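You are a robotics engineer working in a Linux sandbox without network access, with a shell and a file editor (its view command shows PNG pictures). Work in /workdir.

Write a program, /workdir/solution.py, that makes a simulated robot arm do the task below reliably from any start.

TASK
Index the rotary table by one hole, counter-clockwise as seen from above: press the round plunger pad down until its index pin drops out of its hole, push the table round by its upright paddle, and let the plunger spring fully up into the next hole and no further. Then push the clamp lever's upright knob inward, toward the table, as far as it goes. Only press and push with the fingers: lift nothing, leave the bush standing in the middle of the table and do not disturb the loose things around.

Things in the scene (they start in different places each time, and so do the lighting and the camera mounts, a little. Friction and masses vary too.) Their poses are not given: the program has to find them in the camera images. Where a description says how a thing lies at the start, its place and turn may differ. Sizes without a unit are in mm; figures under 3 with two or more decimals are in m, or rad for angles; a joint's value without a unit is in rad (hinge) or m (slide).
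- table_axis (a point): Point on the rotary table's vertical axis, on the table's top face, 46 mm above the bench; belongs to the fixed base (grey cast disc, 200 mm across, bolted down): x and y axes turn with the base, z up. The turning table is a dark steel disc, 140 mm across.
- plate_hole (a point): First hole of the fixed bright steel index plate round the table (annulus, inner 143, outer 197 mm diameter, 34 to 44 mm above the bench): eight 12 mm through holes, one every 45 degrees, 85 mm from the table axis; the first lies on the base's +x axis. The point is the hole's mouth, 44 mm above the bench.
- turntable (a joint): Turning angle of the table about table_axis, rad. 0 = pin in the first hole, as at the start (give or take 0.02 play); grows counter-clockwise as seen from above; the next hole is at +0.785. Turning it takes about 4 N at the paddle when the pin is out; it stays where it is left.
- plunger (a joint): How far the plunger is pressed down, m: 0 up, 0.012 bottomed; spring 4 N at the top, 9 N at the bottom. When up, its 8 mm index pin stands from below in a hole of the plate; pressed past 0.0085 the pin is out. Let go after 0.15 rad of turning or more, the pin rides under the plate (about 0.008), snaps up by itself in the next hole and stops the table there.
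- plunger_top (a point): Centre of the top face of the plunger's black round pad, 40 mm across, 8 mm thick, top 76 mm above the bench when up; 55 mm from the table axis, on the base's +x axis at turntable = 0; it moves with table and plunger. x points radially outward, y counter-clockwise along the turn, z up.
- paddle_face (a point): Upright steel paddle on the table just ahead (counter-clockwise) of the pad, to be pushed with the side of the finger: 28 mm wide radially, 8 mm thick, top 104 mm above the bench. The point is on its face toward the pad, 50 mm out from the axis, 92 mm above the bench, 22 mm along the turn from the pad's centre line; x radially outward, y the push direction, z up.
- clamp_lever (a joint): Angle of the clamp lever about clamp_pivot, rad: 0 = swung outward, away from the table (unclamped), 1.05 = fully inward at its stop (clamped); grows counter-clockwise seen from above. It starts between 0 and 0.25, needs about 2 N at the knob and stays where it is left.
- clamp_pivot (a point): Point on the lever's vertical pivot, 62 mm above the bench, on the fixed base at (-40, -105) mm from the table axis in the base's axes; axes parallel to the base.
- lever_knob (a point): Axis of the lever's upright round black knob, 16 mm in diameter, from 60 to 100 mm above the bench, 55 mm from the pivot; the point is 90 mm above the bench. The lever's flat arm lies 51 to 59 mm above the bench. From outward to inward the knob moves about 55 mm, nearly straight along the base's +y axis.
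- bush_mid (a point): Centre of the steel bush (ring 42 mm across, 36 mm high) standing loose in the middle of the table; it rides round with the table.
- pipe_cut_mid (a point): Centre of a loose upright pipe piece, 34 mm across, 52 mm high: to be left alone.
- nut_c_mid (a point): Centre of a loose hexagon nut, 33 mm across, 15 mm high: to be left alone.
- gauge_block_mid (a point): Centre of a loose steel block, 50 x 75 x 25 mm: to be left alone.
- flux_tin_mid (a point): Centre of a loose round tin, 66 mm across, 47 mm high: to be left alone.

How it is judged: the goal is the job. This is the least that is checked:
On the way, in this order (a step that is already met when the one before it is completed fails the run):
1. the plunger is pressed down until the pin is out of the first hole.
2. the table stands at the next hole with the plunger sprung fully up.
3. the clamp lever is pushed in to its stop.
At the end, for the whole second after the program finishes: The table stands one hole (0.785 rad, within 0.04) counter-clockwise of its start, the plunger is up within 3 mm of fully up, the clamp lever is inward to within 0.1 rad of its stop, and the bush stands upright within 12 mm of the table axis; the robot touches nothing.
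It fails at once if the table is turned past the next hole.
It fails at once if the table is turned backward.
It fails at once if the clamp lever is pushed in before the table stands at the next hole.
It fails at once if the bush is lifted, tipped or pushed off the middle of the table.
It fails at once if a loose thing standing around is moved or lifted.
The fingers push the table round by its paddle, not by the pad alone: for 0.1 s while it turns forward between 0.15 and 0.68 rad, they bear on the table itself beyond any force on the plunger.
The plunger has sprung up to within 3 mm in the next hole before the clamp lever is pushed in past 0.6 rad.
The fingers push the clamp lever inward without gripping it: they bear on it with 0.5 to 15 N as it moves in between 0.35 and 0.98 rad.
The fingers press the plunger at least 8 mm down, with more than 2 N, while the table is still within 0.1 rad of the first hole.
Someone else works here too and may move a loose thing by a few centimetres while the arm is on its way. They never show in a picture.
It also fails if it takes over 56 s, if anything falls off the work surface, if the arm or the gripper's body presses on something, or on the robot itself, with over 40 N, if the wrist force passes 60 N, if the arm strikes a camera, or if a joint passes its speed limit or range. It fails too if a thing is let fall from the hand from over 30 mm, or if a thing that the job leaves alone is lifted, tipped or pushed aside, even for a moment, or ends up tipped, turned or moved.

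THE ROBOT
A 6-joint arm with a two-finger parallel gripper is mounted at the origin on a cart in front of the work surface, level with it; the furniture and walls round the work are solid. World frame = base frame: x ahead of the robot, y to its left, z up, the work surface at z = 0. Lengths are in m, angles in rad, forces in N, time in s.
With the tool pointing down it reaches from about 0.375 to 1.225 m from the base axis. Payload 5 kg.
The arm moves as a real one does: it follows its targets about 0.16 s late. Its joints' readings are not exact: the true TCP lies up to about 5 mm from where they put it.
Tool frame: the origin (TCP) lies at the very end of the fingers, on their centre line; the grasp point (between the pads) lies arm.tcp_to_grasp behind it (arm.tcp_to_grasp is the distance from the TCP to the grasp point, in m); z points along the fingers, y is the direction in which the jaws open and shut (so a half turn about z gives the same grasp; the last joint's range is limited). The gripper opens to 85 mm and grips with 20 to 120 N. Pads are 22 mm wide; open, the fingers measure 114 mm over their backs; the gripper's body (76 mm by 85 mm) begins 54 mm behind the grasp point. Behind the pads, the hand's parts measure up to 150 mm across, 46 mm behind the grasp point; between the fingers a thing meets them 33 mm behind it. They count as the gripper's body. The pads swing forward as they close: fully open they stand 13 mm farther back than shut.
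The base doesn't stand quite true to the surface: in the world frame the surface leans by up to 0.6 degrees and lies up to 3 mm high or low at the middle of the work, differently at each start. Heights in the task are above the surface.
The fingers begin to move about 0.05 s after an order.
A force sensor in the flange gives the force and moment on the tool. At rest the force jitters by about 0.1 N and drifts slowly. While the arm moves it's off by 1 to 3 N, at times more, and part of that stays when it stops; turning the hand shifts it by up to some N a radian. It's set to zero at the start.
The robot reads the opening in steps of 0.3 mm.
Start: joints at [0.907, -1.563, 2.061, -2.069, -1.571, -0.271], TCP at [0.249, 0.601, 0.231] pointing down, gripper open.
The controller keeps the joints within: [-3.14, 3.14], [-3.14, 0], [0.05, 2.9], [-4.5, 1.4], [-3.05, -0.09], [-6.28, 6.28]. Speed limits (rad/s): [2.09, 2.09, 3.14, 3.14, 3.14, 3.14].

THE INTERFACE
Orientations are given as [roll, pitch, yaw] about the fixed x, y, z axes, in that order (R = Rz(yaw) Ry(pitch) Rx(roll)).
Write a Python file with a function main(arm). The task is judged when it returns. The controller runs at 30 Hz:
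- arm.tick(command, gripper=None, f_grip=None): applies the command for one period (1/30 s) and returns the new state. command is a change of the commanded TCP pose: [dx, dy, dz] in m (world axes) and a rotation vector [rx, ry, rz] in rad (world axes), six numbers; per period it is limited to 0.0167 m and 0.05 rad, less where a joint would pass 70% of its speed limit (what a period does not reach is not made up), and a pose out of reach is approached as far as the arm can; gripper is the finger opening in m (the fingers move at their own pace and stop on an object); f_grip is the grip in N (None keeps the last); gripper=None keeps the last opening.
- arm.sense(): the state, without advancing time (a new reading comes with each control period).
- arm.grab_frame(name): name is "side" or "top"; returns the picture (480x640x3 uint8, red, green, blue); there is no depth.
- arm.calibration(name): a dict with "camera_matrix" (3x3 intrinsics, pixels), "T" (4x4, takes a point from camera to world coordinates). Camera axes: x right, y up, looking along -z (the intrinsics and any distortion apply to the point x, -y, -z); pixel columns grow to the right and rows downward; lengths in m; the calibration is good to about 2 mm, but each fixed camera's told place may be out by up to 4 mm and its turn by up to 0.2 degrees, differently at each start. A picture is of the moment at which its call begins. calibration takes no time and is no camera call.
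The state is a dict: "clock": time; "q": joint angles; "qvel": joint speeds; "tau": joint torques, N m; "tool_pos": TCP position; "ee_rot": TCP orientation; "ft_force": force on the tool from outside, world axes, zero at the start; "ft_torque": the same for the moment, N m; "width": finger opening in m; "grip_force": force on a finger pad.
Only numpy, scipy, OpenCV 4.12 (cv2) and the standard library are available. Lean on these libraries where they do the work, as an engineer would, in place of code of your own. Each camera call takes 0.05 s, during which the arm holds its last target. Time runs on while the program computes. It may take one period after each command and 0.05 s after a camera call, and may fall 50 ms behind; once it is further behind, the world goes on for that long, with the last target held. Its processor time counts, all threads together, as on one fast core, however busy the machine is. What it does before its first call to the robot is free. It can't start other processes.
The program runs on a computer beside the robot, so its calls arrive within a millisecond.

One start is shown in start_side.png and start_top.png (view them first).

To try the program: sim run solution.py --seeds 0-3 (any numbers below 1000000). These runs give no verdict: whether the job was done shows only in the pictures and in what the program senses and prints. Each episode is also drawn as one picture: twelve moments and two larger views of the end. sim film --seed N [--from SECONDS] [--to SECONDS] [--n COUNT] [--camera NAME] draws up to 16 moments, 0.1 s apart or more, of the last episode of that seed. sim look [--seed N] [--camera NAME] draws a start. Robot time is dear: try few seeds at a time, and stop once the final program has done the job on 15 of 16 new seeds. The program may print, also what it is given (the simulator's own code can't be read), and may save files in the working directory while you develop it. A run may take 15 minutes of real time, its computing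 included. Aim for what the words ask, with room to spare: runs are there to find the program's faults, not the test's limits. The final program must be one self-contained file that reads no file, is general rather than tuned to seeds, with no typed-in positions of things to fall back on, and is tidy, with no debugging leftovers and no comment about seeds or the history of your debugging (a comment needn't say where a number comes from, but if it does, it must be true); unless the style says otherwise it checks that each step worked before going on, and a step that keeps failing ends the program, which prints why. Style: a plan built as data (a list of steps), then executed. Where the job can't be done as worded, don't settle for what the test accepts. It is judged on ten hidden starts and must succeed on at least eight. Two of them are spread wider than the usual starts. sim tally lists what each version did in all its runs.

View /workdir/start_side.png

View /workdir/start_top.png

```bash
cd /workdir; ls -la; sim --help; nproc; python3 -c "import numpy, scipy, cv2; print(numpy.__version__, scipy.__version__, cv2.__version__)"
```

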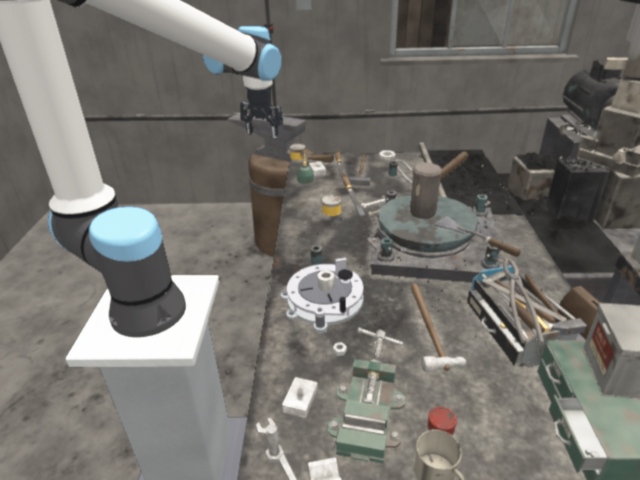

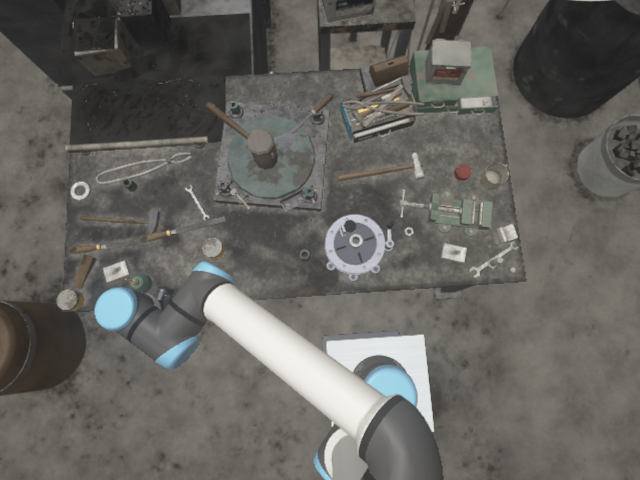

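```text
total 756
drwxr-xr-x  3 agent agent   4096 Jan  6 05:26 .
drwxr-xr-x 23 root  root    4096 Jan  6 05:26 ..
drwxr-xr-x  2 agent agent   4096 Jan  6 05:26 pics
-rw-r--r--  1 agent agent 374370 Jan  1  1970 start_side.png
-rw-r--r--  1 agent agent 382887 Jan  1  1970 start_top.png
usage: sim [-h] {run,look,film,tally} ...

positional arguments:
  {run,look,film,tally}

options:
  -h, --help            show this help message and exit
4
2.3.5 1.16.1 4.12.0
```

```bash
cd /workdir; sim run --help; sim look --help; sim film --help; ls pics
python3 -c "
import cv2,numpy as np
a=cv2.imread('start_top.png')[195:295,310:410];b=cv2.imread('start_side.png')[240:340,275:375]
cv2.imwrite('z.png',np.hstack([cv2.resize(x,None,fx=8,fy=8,interpolation=cv2.INTER_CUBIC) for x in (a,b)]))"
```

View /workdir/z.png

```text
usage: sim run [-h] [--seeds SEEDS] [--film] program

positional arguments:
  program

options:
  -h, --help     show this help message and exit
  --seeds SEEDS
  --film
usage: sim look [-h] [--seed SEED] [--camera CAMERA]

options:
  -h, --help       show this help message and exit
  --seed SEED
  --camera CAMERA
usage: sim film [-h] [--seed SEED] [--from START] [--to STOP] [--n N]
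                [--camera CAMERA]

options:
  -h, --help       show this help message and exit
  --seed SEED
  --from START
  --to STOP
  --n N
  --camera CAMERA
```

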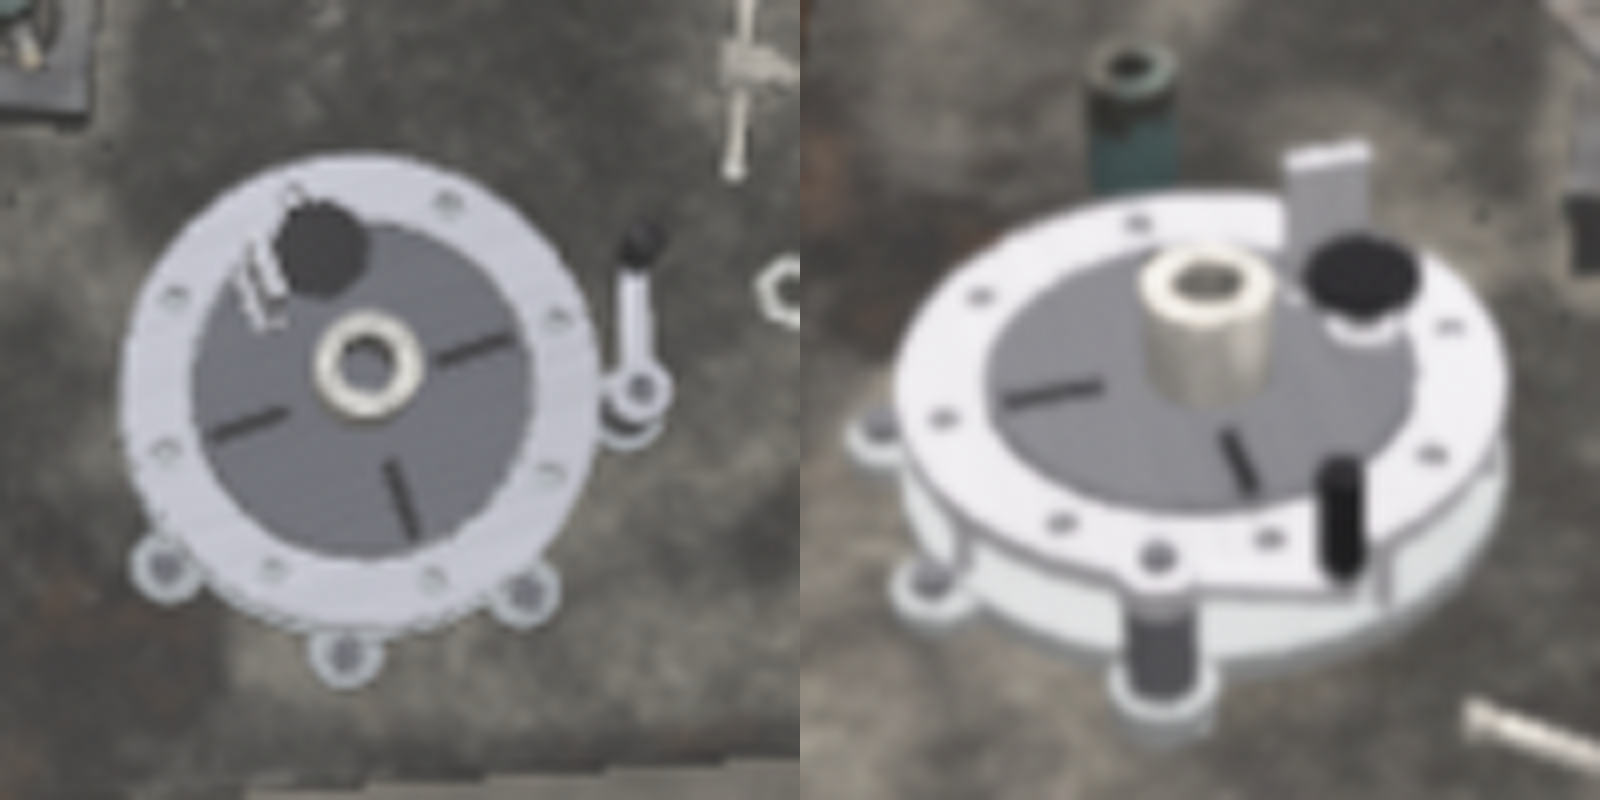

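```bash
cd /workdir; mkdir -p data; cat > grab.py <<'E'
import numpy as np, pickle, os, time
def main(arm):
    s=arm.sense()
    d={'s':s}
    for n in ('top','side'):
        d[n]=arm.grab_frame(n); d[n+'_cal']=arm.calibration(n); d[n+'2']=arm.grab_frame(n)
    k=len(os.listdir('data'))
    pickle.dump(d,open('data/%d_%d.pk'%(k,int(d['top'].sum())),'wb'))
    print(k,s,arm.tcp_to_grasp,d['top_cal'],d['side_cal'],[a for a in dir(arm) if a[0]!='_'])
E
time sim run grab.py --seeds 0-7; ls data pics; sim tally
```

```text
seed 0: ran (1.5 s)
  peaks (forces smoothed over 0.04 s; joint_speed as a share of its limit): {'wrist_N': 0.03, 'joint_speed': 0.0}
  printed:
    0 {'clock': 0.0, 'q': array([ 0.90699011, -1.5633054 ,  2.06121876, -2.06879626, -1.5707999 ,
           -0.2710258 ]), 'qvel': array([ 0.00065687, -0.00029058, -0.00121275, -0.00114021, -0.00050149,
           -0.00028699]), 'tau': array([-6.13460596e-03, -4.24435444e+01, -4.12580742e+01, -4.11411703e+00,
           -1.06008929e-02,  8.03259902e-03]), 'tool_pos': array([0.24881658, 0.60050068, 0.23133742]), 'ee_rot': array([ 3.14156604e+00, -8.24538906e-05,  1.17801591e+00]), 'ft_force': array([0., 0., 0.]), 'ft_torque': array([-3.58394091e-05, -5.04271936e-04,  3.05039338e-04]), 'grip_force': 0.0, 'width': 0.085316} 0.0187 {'camera_matrix': array([[472.36638109,   0.        , 328.13797118],
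           [  0.        , 472.36638109, 233.2000879 ],
           [  0.        ,   0.        ,   1.        ]]), 'T': array([[-0.00195164,  0.97687443, -0.21380493,  0.16085418],
           [-0.99998883, -0.00282693, -0.00378817,  0.14808056],
           [-0.00430498,  0.21379515,  0.97686903,  1.55298724],
           [ 0.        ,  0.        ,  0.        ,  1.        ]])} {'camera_matrix': array([[489.32588192,   0.        , 323.65336108],
           [  0.        , 489.32588192, 249.21619022],
           [  0.        ,   0.        ,   1.        ]]), 'T': array([[ 0.99938206,  0.03223971, -0.01400389,  0.44583045],
           [-0.03001782,  0.57552784, -0.81723108, -0.93918062],
           [-0.01828766,  0.81714644,  0.57613996,  0.839853  ],
           [ 0.        ,  0.        ,  0.        ,  1.        ]])} ['PlanningError', 'calibration', 'grab_frame', 'sense', 'tcp_to_grasp', 'tick']
seed 1: ran (1.5 s)
  peaks (forces smoothed over 0.04 s; joint_speed as a share of its limit): {'wrist_N': 0.03, 'joint_speed': 0.0}
  printed:
    3 {'clock': 0.0, 'q': array([ 0.90700209, -1.56329423,  2.06120193, -2.06880812, -1.57079651,
           -0.27099397]), 'qvel': array([-0.00020286,  0.00038522, -0.00083769, -0.00077815,  0.00304602,
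            0.00120114]), 'tau': array([-4.36850273e-01, -4.17373177e+01, -4.14681026e+01, -4.13126262e+00,
            6.34419262e-03,  1.86457545e-02]), 'tool_pos': array([0.24881691, 0.60051488, 0.23134231]), 'ee_rot': array([ 3.14156462e+00, -1.00247238e-04,  1.17799606e+00]), 'ft_force': array([0., 0., 0.]), 'ft_torque': array([0.0058448 , 0.00389631, 0.00220238]), 'grip_force': 0.0, 'width': 0.085316} 0.0187 {'camera_matrix': array([[472.36638109,   0.        , 328.13797118],
           [  0.        , 472.36638109, 233.2000879 ],
           [  0.        ,   0.        ,   1.        ]]), 'T': array([[-0.01900953,  0.982614  , -0.18468452,  0.17565714],
           [-0.99981199, -0.01797556,  0.00727142,  0.14612656],
           [ 0.00382519,  0.18478803,  0.98277096,  1.54966315],
           [ 0.        ,  0.        ,  0.        ,  1.        ]])} {'camera_matrix': array([[489.32588192,   0.        , 323.65336108],
           [  0.        , 489.32588192, 249.21619022],
           [  0.        ,   0.        ,   1.        ]]), 'T': array([[ 0.99982202,  0.01846617,  0.00386283,  0.47039007],
           [-0.00811265,  0.60568696, -0.79566167, -0.92881462],
           [-0.01703249,  0.79548872,  0.60572898,  0.86661986],
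           [ 0.        ,  0.        ,  0.        ,  1.        ]])} ['PlanningError', 'calibration', 'grab_frame', 'sense', 'tcp_to_grasp', 'tick']
seed 2: ran (1.5 s)
  peaks (forces smoothed over 0.04 s; joint_speed as a share of its limit): {'wrist_N': 0.03, 'joint_speed': 0.0}
  printed:
    1 {'clock': 0.0, 'q': array([ 0.90701824, -1.56329389,  2.06120979, -2.06879745, -1.57080941,
           -0.27098431]), 'qvel': array([-0.00027468, -0.00061969,  0.00115174,  0.00046897,  0.00014422,
           -0.00097575]), 'tau': array([ 1.02945347e-01, -4.26541049e+01, -4.12064339e+01, -4.10964180e+00,
           -7.33682207e-03, -1.44568288e-02]), 'tool_pos': array([0.24880553, 0.60051069, 0.23133593]), 'ee_rot': array([ 3.14155724e+00, -7.86149304e-05,  1.17800255e+00]), 'ft_force': array([0., 0., 0.]), 'ft_torque': array([-8.97242880e-05,  8.49121525e-04,  6.40316982e-04]), 'grip_force': 0.0, 'width': 0.085316} 0.0187 {'camera_matrix': array([[472.36638109,   0.        , 328.13797118],
           [  0.        , 472.36638109, 233.2000879 ],
           [  0.        ,   0.        ,   1.        ]]), 'T': array([[-0.02475988,  0.97727077, -0.21054406,  0.14458472],
           [-0.9995894 , -0.02724026, -0.00888837,  0.12779406],
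           [-0.01442162,  0.21023753,  0.97754396,  1.57271221],
           [ 0.        ,  0.        ,  0.        ,  1.        ]])} {'camera_matrix': array([[489.32588192,   0.        , 323.65336108],
           [  0.        , 489.32588192, 249.21619022],
           [  0.        ,   0.        ,   1.        ]]), 'T': array([[ 0.99967166,  0.02303789, -0.0112172 ,  0.46622964],
           [-0.0223379 ,  0.56907097, -0.82198494, -0.94151851],
           [-0.01255342,  0.82196562,  0.56939874,  0.85276647],
           [ 0.        ,  0.        ,  0.        ,  1.        ]])} ['PlanningError', 'calibration', 'grab_frame', 'sense', 'tcp_to_grasp', 'tick']
seed 3: ran (1.5 s)
  peaks (forces smoothed over 0.04 s; joint_speed as a share of its limit): {'wrist_N': 0.03, 'joint_speed': 0.0}
  printed:
    2 {'clock': 0.0, 'q': array([ 0.90700663, -1.56329593,  2.06119783, -2.06879877, -1.57078015,
           -0.27100033]), 'qvel': array([-0.00084952,  0.00086428,  0.00015055,  0.0005482 , -0.00069297,
           -0.00105795]), 'tau': array([ 5.23741048e-01, -4.28232268e+01, -4.11678152e+01, -4.08305883e+00,
            2.04622856e-02, -2.80987989e-03]), 'tool_pos': array([0.24881014, 0.60051854, 0.2313448 ]), 'ee_rot': array([ 3.14158133e+00, -1.01203815e-04,  1.17800696e+00]), 'ft_force': array([0., 0., 0.]), 'ft_torque': array([-0.00460129,  0.00072069,  0.00350768]), 'grip_force': 0.0, 'width': 0.085316} 0.0187 {'camera_matrix': array([[472.36638109,   0.        , 328.13797118],
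           [  0.        , 472.36638109, 233.2000879 ],
           [  0.        ,   0.        ,   1.        ]]), 'T': array([[ 0.01494707,  0.97791268, -0.2084787 ,  0.14728407],
           [-0.99988427,  0.01402726, -0.00588981,  0.13364927],
           [-0.00283534,  0.2085426 ,  0.97800917,  1.56373795],
           [ 0.        ,  0.        ,  0.        ,  1.        ]])} {'camera_matrix': array([[489.32588192,   0.        , 323.65336108],
           [  0.        , 489.32588192, 249.21619022],
           [  0.        ,   0.        ,   1.        ]]), 'T': array([[ 0.99937394, -0.01822913, -0.03032192,  0.43686736],
           [-0.01392212,  0.58527459, -0.81071563, -0.94138262],
           [ 0.03252529,  0.81063022,  0.58465439,  0.85142278],
           [ 0.        ,  0.        ,  0.        ,  1.        ]])} ['PlanningError', 'calibration', 'grab_frame', 'sense', 'tcp_to_grasp', 'tick']
seed 4: ran (1.5 s)
  peaks (forces smoothed over 0.04 s; joint_speed as a share of its limit): {'wrist_N': 0.02, 'joint_speed': 0.0}
  printed:
    5 {'clock': 0.0, 'q': array([ 0.90700502, -1.5632937 ,  2.06120646, -2.06878899, -1.57079398,
           -0.2710012 ]), 'qvel': array([-0.00043115,  0.00020139, -0.00037871, -0.00094046, -0.00081047,
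            0.00041161]), 'tau': array([-3.15913984e-01, -4.18099768e+01, -4.14717207e+01, -4.12579114e+00,
           -2.65519829e-02, -1.09677602e-02]), 'tool_pos': array([0.2488096 , 0.60050971, 0.23133687]), 'ee_rot': array([ 3.14157352e+00, -7.76217160e-05,  1.17800622e+00]), 'ft_force': array([0., 0., 0.]), 'ft_torque': array([ 0.00081623, -0.00152663,  0.00714386]), 'grip_force': 0.0, 'width': 0.085316} 0.0187 {'camera_matrix': array([[472.36638109,   0.        , 328.13797118],
           [  0.        , 472.36638109, 233.2000879 ],
           [  0.        ,   0.        ,   1.        ]]), 'T': array([[-0.0647825 ,  0.97543379, -0.21055203,  0.17339422],
           [-0.99788722, -0.06436607,  0.00883766,  0.14749518],
           [-0.00493185,  0.21067971,  0.9775427 ,  1.54944183],
           [ 0.        ,  0.        ,  0.        ,  1.        ]])} {'camera_matrix': array([[489.32588192,   0.        , 323.65336108],
           [  0.        , 489.32588192, 249.21619022],
           [  0.        ,   0.        ,   1.        ]]), 'T': array([[ 0.99984151, -0.00281497, -0.0175794 ,  0.45838594],
           [-0.01246274,  0.59447223, -0.80401956, -0.92578406],
           [ 0.01271376,  0.80411121,  0.59434293,  0.87214776],
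           [ 0.        ,  0.        ,  0.        ,  1.        ]])} ['PlanningError', 'calibration', 'grab_frame', 'sense', 'tcp_to_grasp', 'tick']
seed 5: ran (1.5 s)
  peaks (forces smoothed over 0.04 s; joint_speed as a share of its limit): {'wrist_N': 0.02, 'joint_speed': 0.0}
  printed:
    4 {'clock': 0.0, 'q': array([ 0.90700757, -1.56330659,  2.06120336, -2.06881709, -1.57079151,
           -0.27101651]), 'qvel': array([ 0.00031846,  0.00168779, -0.00103624, -0.00125359, -0.00092251,
            0.00026581]), 'tau': array([ 3.15959238e-04, -4.27110291e+01, -4.12299661e+01, -4.09243667e+00,
           -3.56976734e-02,  9.36897128e-03]), 'tool_pos': array([0.2488132 , 0.60051806, 0.23135024]), 'ee_rot': array([ 3.14156410e+00, -1.20760266e-04,  1.17802408e+00]), 'ft_force': array([0., 0., 0.]), 'ft_torque': array([-0.00687518, -0.00241808, -0.00058655]), 'grip_force': 0.0, 'width': 0.085316} 0.0187 {'camera_matrix': array([[472.36638109,   0.        , 328.13797118],
           [  0.        , 472.36638109, 233.2000879 ],
           [  0.        ,   0.        ,   1.        ]]), 'T': array([[-0.03322386,  0.97475708, -0.22078227,  0.13736331],
           [-0.9993725 , -0.03511475, -0.00464408,  0.13115988],
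           [-0.01227956,  0.22048944,  0.97531206,  1.57468745],
           [ 0.        ,  0.        ,  0.        ,  1.        ]])} {'camera_matrix': array([[489.32588192,   0.        , 323.65336108],
           [  0.        , 489.32588192, 249.21619022],
           [  0.        ,   0.        ,   1.        ]]), 'T': array([[ 0.99984414,  0.01520374,  0.00897489,  0.4764277 ],
           [-0.00126521,  0.56874128, -0.82251551, -0.94571825],
           [-0.0176097 ,  0.82237595,  0.56867187,  0.83971872],
           [ 0.        ,  0.        ,  0.        ,  1.        ]])} ['PlanningError', 'calibration', 'grab_frame', 'sense', 'tcp_to_grasp', 'tick']
seed 6: ran (1.5 s)
  peaks (forces smoothed over 0.04 s; joint_speed as a share of its limit): {'wrist_N': 0.03, 'joint_speed': 0.0}
  printed:
    6 {'clock': 0.0, 'q': array([ 0.90698889, -1.56330857,  2.06120292, -2.06880404, -1.5708134 ,
           -0.27098636]), 'qvel': array([-0.00089805,  0.0014845 , -0.00018796, -0.00050437, -0.00116219,
            0.00040753]), 'tau': array([-3.84539248e-01, -4.19581827e+01, -4.14245989e+01, -4.10283692e+00,
            4.29091822e-03,  9.07701731e-03]), 'tool_pos': array([0.24882717, 0.60050664, 0.23135018]), 'ee_rot': array([ 3.14154586e+00, -1.04650129e-04,  1.17797525e+00]), 'ft_force': array([0., 0., 0.]), 'ft_torque': array([ 0.00085037, -0.00460098,  0.00317255]), 'grip_force': 0.0, 'width': 0.085316} 0.0187 {'camera_matrix': array([[472.36638109,   0.        , 328.13797118],
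           [  0.        , 472.36638109, 233.2000879 ],
           [  0.        ,   0.        ,   1.        ]]), 'T': array([[ 0.05338054,  0.97863991, -0.19853074,  0.15705853],
           [-0.99856658,  0.05309347, -0.00677293,  0.12353051],
           [ 0.00391242,  0.1986077 ,  0.98007126,  1.57595684],
           [ 0.        ,  0.        ,  0.        ,  1.        ]])} {'camera_matrix': array([[489.32588192,   0.        , 323.65336108],
           [  0.        , 489.32588192, 249.21619022],
           [  0.        ,   0.        ,   1.        ]]), 'T': array([[ 0.99984193,  0.01230006, -0.01283821,  0.45532829],
           [-0.01760082,  0.58263318, -0.81254464, -0.94370332],
           [-0.00251438,  0.81264217,  0.58275757,  0.86765479],
           [ 0.        ,  0.        ,  0.        ,  1.        ]])} ['PlanningError', 'calibration', 'grab_frame', 'sense', 'tcp_to_grasp', 'tick']
seed 7: ran (1.5 s)
  peaks (forces smoothed over 0.04 s; joint_speed as a share of its limit): {'wrist_N': 0.04, 'joint_speed': 0.0}
  printed:
    7 {'clock': 0.0, 'q': array([ 0.90699331, -1.56329339,  2.0612004 , -2.06882165, -1.57079386,
           -0.27101255]), 'qvel': array([-7.37605570e-04, -2.58139128e-05,  1.92429454e-04,  2.85526060e-04,
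            1.15470860e-03, -1.07158558e-03]), 'tau': array([ 2.52685160e-01, -4.28518023e+01, -4.11621540e+01, -4.05813174e+00,
           -1.97041138e-02, -2.78582570e-02]), 'tool_pos': array([0.24882455, 0.60051697, 0.23134436]), 'ee_rot': array([ 3.14156336e+00, -1.14652581e-04,  1.17800587e+00]), 'ft_force': array([0., 0., 0.]), 'ft_torque': array([ 0.00542191, -0.00188985, -0.00500607]), 'grip_force': 0.0, 'width': 0.085316} 0.0187 {'camera_matrix': array([[472.36638109,   0.        , 328.13797118],
           [  0.        , 472.36638109, 233.2000879 ],
           [  0.        ,   0.        ,   1.        ]]), 'T': array([[-0.01520907,  0.97928691, -0.20190551,  0.15683334],
           [-0.99977931, -0.0119675 ,  0.01726599,  0.14403905],
           [ 0.01449205,  0.20212355,  0.9792528 ,  1.54240097],
           [ 0.        ,  0.        ,  0.        ,  1.        ]])} {'camera_matrix': array([[489.32588192,   0.        , 323.65336108],
           [  0.        , 489.32588192, 249.21619022],
           [  0.        ,   0.        ,   1.        ]]), 'T': array([[ 0.99974663, -0.01583991, -0.0159929 ,  0.44366104],
           [-0.00438571,  0.55980743, -0.82861113, -0.9616446 ],
           [ 0.02207807,  0.82847133,  0.55959612,  0.82786367],
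           [ 0.        ,  0.        ,  0.        ,  1.        ]])} ['PlanningError', 'calibration', 'grab_frame', 'sense', 'tcp_to_grasp', 'tick']
8 run
data:
0_88285828.pk
1_87876053.pk
2_86529492.pk
3_84917111.pk
4_82512312.pk
5_83430388.pk
6_81514495.pk
7_82933779.pk

pics:
version 1, grab.py: 8 runs, on seeds 0-7; peak wrist force 0 N, highest fall 0 mm, largest shift of a thing to be left alone 0 mm
The program as it stands hasn't run.

real	0m20.939s
user	0m0.039s
sys	0m0.008s
```

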